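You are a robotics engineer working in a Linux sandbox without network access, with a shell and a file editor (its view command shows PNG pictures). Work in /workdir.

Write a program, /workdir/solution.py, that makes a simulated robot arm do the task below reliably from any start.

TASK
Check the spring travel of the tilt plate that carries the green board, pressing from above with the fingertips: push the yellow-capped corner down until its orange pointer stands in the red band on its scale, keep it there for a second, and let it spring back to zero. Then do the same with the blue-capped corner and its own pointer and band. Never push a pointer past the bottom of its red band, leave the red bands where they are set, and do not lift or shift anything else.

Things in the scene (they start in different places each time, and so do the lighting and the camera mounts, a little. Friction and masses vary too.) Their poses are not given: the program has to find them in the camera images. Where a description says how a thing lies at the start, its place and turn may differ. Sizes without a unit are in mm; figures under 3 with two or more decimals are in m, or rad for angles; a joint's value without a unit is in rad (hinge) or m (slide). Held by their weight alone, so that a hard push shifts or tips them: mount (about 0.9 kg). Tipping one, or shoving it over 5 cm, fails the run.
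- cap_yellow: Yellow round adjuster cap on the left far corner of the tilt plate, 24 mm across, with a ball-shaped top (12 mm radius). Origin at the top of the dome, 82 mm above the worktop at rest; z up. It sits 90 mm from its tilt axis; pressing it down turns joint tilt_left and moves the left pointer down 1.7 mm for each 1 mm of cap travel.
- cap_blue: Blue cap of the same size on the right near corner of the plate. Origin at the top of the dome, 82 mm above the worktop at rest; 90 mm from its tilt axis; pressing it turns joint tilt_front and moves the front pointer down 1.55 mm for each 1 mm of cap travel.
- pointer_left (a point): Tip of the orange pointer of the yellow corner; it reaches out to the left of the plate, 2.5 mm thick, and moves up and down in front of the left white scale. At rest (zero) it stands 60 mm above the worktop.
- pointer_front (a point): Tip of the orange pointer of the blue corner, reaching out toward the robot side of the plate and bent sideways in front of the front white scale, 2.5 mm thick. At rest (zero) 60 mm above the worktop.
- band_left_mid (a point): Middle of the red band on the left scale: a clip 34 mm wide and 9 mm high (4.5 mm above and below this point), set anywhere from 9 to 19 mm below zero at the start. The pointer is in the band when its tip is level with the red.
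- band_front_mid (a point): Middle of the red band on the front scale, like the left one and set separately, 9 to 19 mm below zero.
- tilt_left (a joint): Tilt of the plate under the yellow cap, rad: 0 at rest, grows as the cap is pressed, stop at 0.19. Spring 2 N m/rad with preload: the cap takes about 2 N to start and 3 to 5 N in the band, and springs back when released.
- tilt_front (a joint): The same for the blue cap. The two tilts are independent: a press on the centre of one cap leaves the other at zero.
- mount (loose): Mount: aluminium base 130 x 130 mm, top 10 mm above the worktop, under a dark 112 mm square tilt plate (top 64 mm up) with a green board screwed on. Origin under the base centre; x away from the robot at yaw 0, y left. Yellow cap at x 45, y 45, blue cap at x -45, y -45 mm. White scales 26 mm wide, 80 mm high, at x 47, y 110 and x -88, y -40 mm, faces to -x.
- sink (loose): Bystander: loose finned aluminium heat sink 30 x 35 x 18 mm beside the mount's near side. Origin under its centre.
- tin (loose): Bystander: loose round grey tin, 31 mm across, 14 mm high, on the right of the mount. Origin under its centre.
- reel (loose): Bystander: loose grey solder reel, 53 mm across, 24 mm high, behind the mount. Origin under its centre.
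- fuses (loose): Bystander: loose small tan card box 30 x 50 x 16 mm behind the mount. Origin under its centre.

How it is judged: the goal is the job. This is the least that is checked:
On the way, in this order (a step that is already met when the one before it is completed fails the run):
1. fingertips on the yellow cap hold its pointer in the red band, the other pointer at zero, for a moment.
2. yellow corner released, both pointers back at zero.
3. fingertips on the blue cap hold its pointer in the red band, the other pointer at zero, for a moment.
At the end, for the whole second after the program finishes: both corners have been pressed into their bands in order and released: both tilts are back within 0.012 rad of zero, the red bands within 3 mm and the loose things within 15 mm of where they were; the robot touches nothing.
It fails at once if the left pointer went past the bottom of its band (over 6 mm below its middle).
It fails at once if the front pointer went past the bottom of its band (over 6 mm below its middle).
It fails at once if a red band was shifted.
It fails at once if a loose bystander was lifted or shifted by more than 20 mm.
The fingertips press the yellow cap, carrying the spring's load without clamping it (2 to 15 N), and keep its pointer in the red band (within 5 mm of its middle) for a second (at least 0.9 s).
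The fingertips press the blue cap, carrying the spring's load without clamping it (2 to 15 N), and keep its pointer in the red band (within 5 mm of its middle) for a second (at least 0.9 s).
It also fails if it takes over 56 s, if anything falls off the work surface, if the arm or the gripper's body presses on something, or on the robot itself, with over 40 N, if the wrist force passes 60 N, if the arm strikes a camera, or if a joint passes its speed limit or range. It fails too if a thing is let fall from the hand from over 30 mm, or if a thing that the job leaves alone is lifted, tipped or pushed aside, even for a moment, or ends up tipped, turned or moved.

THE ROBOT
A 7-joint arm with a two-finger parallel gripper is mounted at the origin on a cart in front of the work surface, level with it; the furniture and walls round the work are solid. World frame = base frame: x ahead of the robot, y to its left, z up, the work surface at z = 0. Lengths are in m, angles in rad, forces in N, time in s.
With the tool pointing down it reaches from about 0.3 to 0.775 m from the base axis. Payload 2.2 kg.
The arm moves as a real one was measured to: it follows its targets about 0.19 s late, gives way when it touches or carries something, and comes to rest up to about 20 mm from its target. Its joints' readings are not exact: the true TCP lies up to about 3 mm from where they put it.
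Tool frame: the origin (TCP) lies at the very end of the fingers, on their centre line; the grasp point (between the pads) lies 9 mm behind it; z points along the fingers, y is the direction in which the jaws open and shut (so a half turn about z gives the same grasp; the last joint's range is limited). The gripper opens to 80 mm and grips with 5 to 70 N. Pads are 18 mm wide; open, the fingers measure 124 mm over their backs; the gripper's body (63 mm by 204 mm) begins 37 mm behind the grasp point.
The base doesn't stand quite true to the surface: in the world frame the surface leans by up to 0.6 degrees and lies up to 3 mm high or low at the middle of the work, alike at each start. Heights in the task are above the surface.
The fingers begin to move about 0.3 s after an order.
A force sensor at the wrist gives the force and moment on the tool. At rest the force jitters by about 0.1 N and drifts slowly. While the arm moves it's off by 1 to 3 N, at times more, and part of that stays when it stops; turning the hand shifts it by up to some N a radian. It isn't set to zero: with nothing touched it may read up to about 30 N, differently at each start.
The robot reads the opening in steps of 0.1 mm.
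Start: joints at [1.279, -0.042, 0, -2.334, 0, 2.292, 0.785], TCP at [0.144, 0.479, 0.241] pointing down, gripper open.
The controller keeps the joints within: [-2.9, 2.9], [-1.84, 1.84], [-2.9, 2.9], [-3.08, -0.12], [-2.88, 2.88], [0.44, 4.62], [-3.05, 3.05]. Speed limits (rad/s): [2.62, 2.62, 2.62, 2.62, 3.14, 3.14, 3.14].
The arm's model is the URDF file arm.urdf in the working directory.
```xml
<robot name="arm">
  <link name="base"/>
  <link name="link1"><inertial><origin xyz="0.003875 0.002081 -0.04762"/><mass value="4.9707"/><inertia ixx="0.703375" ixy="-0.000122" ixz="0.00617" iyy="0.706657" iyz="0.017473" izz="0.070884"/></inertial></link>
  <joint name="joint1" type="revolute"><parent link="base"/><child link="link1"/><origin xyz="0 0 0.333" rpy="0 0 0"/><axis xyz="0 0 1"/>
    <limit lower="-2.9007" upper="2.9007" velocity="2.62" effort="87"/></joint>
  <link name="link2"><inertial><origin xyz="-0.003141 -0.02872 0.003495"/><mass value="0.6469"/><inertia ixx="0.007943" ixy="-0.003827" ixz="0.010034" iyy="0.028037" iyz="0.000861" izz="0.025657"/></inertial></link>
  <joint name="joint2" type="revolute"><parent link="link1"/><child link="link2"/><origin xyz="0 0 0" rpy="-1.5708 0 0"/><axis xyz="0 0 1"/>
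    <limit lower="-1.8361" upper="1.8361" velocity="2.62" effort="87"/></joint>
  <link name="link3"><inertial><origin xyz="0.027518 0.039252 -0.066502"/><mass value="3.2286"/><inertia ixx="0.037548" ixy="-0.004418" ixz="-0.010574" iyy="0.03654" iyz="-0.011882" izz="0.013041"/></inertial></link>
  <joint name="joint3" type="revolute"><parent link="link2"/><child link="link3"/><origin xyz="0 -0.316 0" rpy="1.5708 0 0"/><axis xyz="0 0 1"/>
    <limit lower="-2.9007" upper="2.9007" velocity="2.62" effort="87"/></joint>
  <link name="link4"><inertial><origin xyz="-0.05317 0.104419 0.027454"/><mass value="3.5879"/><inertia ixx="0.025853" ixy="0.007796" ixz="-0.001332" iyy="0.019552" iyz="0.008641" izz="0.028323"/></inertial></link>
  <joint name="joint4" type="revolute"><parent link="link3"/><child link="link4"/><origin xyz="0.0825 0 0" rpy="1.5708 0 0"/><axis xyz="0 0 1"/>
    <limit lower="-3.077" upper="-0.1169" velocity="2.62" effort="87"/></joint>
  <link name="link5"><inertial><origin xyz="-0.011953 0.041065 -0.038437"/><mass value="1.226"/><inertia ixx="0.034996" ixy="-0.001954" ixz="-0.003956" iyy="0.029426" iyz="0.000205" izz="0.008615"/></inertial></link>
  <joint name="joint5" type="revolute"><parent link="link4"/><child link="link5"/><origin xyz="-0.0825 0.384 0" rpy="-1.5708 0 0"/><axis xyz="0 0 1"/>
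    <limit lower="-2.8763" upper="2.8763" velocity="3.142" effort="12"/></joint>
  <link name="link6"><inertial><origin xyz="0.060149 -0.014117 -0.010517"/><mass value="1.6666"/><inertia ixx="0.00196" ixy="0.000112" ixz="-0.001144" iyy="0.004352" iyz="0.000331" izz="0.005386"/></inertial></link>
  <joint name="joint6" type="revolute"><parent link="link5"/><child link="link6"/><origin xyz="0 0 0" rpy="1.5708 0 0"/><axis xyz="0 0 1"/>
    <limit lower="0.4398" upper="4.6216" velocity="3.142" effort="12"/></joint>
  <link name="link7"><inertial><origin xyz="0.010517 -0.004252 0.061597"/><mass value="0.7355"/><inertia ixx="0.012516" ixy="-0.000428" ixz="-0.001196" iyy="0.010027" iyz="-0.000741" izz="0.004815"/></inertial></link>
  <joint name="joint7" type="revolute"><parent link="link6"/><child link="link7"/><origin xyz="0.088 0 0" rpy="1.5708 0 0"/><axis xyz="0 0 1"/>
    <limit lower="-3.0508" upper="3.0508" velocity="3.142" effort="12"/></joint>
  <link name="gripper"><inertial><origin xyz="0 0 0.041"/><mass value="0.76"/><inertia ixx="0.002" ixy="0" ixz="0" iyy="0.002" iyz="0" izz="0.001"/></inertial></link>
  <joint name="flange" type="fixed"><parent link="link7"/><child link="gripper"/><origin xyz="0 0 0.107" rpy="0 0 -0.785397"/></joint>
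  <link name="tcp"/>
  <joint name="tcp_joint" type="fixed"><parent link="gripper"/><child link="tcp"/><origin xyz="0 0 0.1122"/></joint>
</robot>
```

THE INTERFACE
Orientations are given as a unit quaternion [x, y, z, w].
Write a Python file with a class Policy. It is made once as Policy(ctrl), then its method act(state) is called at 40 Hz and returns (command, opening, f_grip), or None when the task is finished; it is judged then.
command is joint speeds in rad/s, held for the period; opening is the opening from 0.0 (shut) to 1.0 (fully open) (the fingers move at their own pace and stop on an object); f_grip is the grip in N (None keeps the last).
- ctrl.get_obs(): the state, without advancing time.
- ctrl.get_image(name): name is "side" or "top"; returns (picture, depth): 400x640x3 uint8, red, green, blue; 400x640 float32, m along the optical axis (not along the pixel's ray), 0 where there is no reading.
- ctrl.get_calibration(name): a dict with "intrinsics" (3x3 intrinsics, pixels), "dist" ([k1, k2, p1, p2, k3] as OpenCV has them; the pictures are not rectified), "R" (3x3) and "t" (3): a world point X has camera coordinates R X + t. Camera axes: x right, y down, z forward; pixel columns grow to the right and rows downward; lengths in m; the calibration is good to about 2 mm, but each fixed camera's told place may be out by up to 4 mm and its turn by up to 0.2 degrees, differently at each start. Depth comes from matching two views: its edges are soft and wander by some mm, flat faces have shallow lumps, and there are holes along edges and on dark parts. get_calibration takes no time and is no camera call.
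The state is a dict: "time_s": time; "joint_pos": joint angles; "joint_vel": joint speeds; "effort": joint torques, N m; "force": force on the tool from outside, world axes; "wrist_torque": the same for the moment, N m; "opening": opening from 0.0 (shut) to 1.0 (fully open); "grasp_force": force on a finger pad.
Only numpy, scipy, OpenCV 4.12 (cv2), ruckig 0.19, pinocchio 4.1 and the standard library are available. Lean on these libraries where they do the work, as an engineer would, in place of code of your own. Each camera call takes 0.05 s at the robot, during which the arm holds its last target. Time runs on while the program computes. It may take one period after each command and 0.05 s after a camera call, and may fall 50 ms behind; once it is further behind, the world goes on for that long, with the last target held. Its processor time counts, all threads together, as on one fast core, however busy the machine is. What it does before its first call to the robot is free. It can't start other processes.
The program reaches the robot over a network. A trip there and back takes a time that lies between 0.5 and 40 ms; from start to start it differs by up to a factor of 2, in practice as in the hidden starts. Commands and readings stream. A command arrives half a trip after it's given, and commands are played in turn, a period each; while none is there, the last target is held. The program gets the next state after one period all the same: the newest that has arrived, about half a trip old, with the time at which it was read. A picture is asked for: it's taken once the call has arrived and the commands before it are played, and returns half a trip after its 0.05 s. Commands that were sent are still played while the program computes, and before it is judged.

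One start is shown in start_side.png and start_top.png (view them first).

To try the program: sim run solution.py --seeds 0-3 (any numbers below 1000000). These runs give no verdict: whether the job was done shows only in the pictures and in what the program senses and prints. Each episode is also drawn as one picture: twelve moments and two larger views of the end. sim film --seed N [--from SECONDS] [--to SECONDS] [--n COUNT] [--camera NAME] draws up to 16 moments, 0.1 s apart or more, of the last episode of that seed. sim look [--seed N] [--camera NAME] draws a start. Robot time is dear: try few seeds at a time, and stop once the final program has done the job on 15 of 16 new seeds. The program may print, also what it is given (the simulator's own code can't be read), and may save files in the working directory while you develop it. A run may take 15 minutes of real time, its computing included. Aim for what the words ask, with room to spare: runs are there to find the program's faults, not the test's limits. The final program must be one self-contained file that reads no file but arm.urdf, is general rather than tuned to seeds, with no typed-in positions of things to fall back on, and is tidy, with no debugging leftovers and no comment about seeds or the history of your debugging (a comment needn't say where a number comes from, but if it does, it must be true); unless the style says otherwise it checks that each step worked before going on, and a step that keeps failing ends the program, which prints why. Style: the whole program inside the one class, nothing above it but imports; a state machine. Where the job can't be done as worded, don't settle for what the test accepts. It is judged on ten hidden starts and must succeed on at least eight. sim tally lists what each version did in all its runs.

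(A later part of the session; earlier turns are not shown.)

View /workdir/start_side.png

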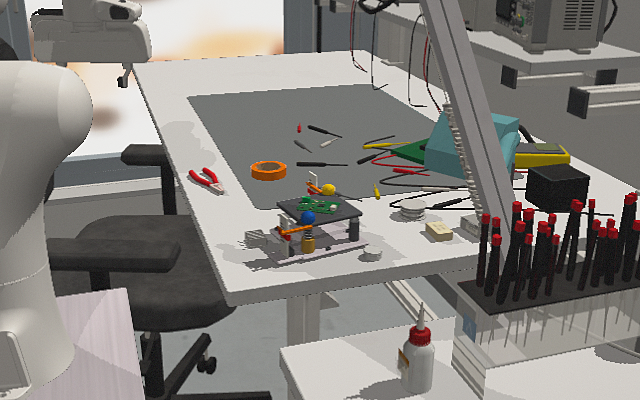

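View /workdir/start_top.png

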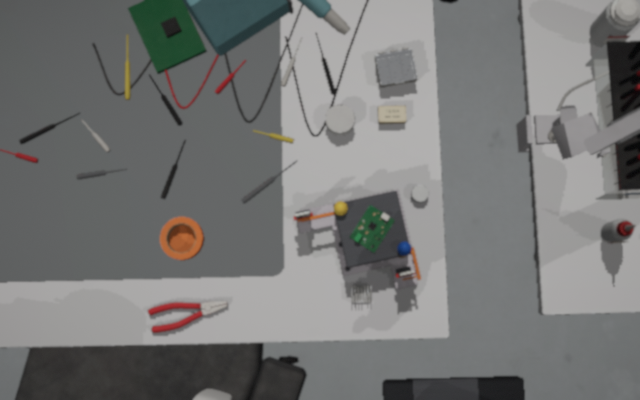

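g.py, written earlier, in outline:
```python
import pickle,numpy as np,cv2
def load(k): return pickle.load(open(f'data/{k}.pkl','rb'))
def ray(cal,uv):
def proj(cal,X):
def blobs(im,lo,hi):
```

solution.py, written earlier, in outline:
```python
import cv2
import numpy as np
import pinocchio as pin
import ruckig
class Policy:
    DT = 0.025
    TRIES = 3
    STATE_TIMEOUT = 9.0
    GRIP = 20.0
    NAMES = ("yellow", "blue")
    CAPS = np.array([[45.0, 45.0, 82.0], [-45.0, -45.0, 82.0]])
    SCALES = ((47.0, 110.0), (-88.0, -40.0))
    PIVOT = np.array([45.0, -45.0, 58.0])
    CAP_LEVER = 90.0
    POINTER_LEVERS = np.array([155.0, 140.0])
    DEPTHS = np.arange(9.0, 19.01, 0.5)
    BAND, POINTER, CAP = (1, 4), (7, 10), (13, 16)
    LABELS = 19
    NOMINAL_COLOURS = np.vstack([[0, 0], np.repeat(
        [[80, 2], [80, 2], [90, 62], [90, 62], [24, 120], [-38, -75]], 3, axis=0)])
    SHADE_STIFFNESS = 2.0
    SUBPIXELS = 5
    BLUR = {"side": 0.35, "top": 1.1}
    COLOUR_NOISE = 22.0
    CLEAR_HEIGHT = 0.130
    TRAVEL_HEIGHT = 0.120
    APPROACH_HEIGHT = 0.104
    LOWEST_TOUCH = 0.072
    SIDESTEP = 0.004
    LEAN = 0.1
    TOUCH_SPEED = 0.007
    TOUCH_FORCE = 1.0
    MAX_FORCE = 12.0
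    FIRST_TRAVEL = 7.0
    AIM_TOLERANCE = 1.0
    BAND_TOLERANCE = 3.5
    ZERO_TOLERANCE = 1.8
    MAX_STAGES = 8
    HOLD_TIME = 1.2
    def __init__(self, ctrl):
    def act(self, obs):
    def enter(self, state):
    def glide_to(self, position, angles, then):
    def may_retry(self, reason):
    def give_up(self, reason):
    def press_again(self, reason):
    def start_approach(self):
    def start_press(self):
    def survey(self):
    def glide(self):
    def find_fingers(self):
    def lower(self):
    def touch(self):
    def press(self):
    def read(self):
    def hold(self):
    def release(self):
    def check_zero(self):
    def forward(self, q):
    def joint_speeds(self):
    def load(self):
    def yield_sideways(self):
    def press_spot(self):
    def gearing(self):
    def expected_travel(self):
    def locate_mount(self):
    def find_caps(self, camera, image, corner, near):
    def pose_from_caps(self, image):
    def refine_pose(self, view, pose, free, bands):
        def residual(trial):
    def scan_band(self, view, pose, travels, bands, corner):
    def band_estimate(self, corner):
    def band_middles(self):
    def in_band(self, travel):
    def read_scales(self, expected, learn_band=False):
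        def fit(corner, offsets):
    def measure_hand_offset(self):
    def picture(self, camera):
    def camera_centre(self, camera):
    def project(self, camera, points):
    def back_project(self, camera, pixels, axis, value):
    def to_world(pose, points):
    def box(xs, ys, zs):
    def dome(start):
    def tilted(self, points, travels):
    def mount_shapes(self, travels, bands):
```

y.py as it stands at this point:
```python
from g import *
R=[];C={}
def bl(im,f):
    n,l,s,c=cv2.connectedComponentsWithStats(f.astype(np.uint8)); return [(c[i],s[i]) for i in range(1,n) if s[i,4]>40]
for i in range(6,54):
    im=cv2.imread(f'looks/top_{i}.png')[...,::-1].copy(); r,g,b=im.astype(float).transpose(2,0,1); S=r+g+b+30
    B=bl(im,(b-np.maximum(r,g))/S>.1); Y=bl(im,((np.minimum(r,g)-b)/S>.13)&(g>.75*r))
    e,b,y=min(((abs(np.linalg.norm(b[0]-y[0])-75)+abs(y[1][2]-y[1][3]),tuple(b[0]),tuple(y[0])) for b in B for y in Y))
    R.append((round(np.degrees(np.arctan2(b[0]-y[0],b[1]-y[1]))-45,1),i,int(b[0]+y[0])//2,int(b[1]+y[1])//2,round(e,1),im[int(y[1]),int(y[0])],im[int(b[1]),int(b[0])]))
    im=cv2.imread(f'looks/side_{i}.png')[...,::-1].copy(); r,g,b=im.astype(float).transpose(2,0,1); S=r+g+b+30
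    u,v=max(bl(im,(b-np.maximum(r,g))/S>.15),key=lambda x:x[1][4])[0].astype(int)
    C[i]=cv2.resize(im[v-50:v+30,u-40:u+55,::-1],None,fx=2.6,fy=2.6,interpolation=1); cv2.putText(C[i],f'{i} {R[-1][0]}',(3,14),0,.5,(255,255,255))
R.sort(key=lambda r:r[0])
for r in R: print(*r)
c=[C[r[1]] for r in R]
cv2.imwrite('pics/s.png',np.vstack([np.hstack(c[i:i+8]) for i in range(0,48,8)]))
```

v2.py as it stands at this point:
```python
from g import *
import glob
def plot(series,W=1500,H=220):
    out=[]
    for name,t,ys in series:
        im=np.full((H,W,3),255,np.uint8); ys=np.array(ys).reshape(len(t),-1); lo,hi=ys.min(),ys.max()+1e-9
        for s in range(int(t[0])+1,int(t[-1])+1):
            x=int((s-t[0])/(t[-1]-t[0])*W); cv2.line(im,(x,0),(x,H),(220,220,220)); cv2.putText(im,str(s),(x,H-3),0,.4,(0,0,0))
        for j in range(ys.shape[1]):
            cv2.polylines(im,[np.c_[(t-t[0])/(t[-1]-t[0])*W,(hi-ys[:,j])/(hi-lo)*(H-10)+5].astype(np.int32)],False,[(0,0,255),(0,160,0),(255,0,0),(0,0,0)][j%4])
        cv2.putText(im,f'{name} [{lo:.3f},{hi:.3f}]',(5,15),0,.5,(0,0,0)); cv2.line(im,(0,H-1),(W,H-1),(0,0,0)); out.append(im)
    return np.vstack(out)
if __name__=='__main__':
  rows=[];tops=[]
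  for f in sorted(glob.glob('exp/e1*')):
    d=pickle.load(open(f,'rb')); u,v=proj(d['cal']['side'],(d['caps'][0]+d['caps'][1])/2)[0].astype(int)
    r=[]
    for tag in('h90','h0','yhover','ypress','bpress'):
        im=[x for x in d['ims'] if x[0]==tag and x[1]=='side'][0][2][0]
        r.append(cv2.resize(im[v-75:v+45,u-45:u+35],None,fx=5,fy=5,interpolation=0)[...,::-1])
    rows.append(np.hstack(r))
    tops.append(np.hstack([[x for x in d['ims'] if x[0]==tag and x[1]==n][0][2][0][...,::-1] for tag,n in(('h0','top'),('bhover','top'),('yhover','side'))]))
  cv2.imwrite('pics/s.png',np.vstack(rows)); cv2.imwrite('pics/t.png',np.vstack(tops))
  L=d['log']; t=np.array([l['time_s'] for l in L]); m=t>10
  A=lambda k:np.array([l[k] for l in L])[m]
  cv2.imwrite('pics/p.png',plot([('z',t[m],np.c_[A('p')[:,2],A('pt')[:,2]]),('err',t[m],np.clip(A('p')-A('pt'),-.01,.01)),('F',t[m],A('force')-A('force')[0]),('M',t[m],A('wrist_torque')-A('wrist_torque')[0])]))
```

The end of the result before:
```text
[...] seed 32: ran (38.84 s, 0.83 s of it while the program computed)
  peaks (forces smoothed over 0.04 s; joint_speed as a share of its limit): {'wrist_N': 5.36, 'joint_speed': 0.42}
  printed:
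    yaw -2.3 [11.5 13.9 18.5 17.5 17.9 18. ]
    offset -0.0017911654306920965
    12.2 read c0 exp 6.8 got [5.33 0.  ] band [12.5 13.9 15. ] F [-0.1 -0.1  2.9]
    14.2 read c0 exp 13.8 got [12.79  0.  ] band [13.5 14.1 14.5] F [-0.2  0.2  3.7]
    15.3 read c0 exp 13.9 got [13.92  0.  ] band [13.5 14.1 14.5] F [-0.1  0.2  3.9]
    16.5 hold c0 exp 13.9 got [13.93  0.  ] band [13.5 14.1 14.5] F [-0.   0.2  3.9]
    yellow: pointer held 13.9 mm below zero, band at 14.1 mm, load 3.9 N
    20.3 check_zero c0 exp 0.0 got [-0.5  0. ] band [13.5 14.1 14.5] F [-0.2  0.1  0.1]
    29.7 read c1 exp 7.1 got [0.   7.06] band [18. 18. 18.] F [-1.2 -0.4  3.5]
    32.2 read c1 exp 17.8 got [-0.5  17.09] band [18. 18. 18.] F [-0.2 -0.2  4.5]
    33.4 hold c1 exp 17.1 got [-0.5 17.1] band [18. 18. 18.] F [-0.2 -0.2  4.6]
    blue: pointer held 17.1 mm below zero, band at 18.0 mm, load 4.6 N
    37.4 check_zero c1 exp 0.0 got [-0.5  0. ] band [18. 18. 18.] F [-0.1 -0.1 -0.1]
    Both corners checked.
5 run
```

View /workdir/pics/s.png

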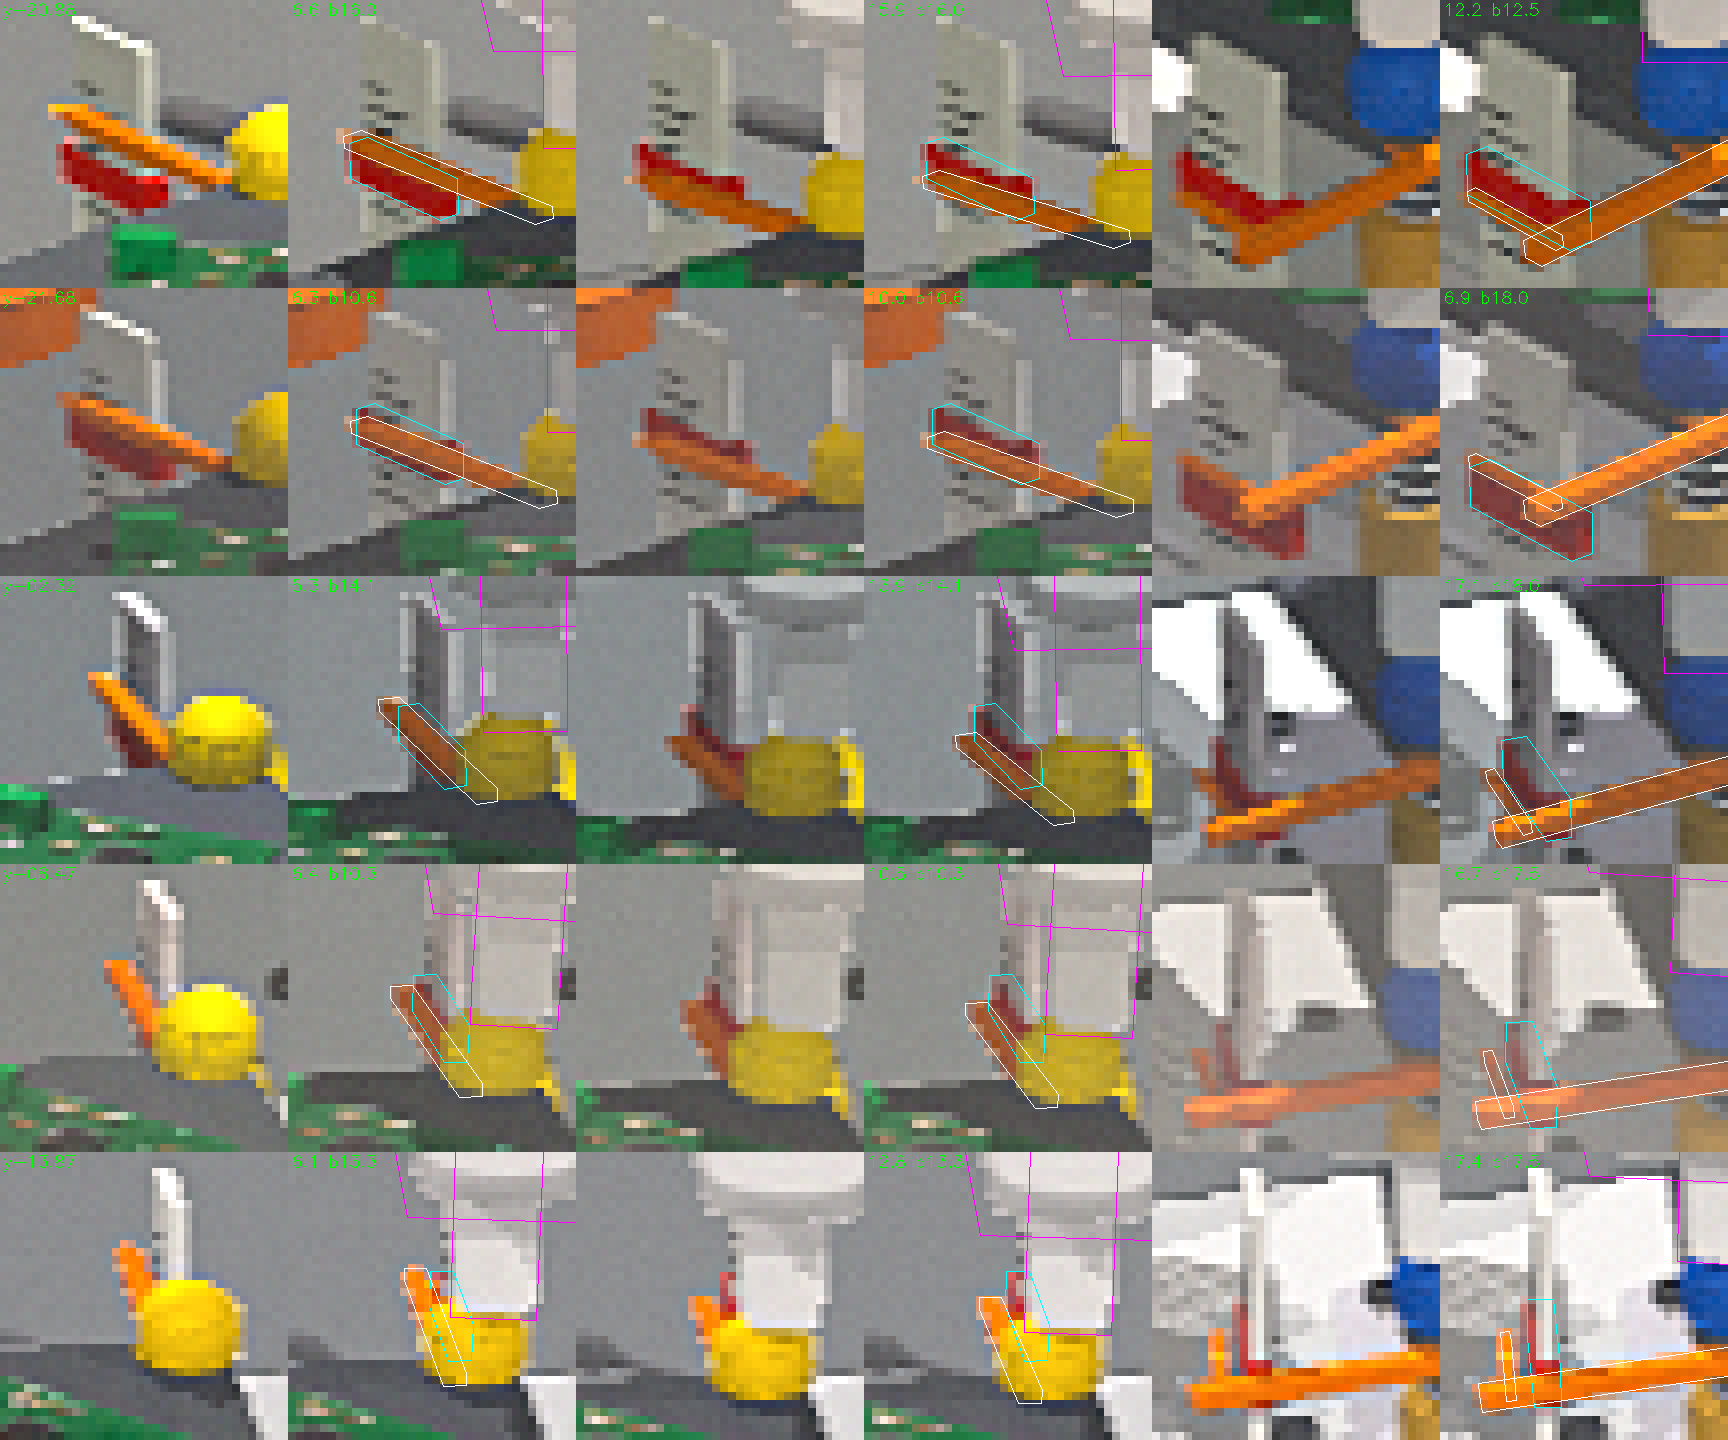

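```bash
cd /workdir; cat > v4.py <<'E'
from g import *
import glob,pinocchio as pin
from solution import Policy
class C:
    def __init__(s,d): s.d=d
    def get_calibration(s,n): return s.d['cal'][n]
r=[]
for f in sorted(glob.glob('log/*'))[:4]:
    d=pickle.load(open(f,'rb')); p=Policy(C(d)); p.pose=d['pose']; R=[x for x in d['R'] if x['corner']==1 and x['touching']][0]
    im=d['ims'][R['im']][3]; o=p.project('side',p.to_world(p.pose,np.array([[0,0,70.]])))[0].astype(int)-[40,60]; Z=6
    a=cv2.resize(im[o[1]:o[1]+100,o[0]:o[0]+80,::-1],None,fx=Z,fy=Z,interpolation=0)
    p.tcp=pin.SE3(R['tcp']); p.hand_offset=d['off']; p.across=d['across']; p.touching=True; p.corner=1
    for l,P in p.hand_shapes(R['t'])+[x for x in p.world_shapes(p.pose,R['t']*[0,1],[14,14]) if x[0] in(7,13)]: cv2.polylines(a,[cv2.convexHull(((p.project('side',P)-o+.5)*Z).astype(np.int32))],True,(255,0,255))
    r.append(a)
cv2.imwrite('pics/s.png',np.hstack(r))
E
python3 v4.py
for s in $(seq 100 219); do f=$(sim look --seed $s --camera side | awk '{print $2}'); mv $f looks/side_$s.png; done
cat > y2.py <<'E'
from g import *
R=[]
for i in list(range(6,54))+list(range(100,220)):
    im=cv2.imread(f'looks/side_{i}.png')[...,::-1].copy(); r,g,b=im.astype(float).transpose(2,0,1); S=r+g+b+30
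    n,l,s,c=cv2.connectedComponentsWithStats(((b-np.maximum(r,g))/S>.1).astype(np.uint8)); ok=[j for j in range(1,n) if 200<c[j,0]<420 and 150<c[j,1]<300]; u,v=c[max(ok,key=lambda j:s[j,4])].astype(int)
    cr=im[v-70:v+20,u-50:u+45]; r,g,b=cr.astype(float).transpose(2,0,1); o=((r-g>22)&(g-b>.3*(r-g))&(g-b<1.4*(r-g))).astype(np.uint8)
    big=cv2.morphologyEx(o,cv2.MORPH_OPEN,np.ones((7,7))); big[60:]=0; ys=np.nonzero(big[:,25:])[0]
    a=cv2.resize(cr[...,::-1],None,fx=4,fy=4,interpolation=0); cv2.putText(a,str(i),(3,14),0,.5,(255,255,255)); R.append((-(ys.max() if len(ys) else 0),i,a))
R.sort(key=lambda x:x[:2]); c=[x[2] for x in R]
cv2.imwrite('pics/t.png',np.vstack([np.hstack(c[i:i+5]) for i in (0,5)]))
E
python3 y2.py
```

View /workdir/pics/s.png

View /workdir/pics/t.png

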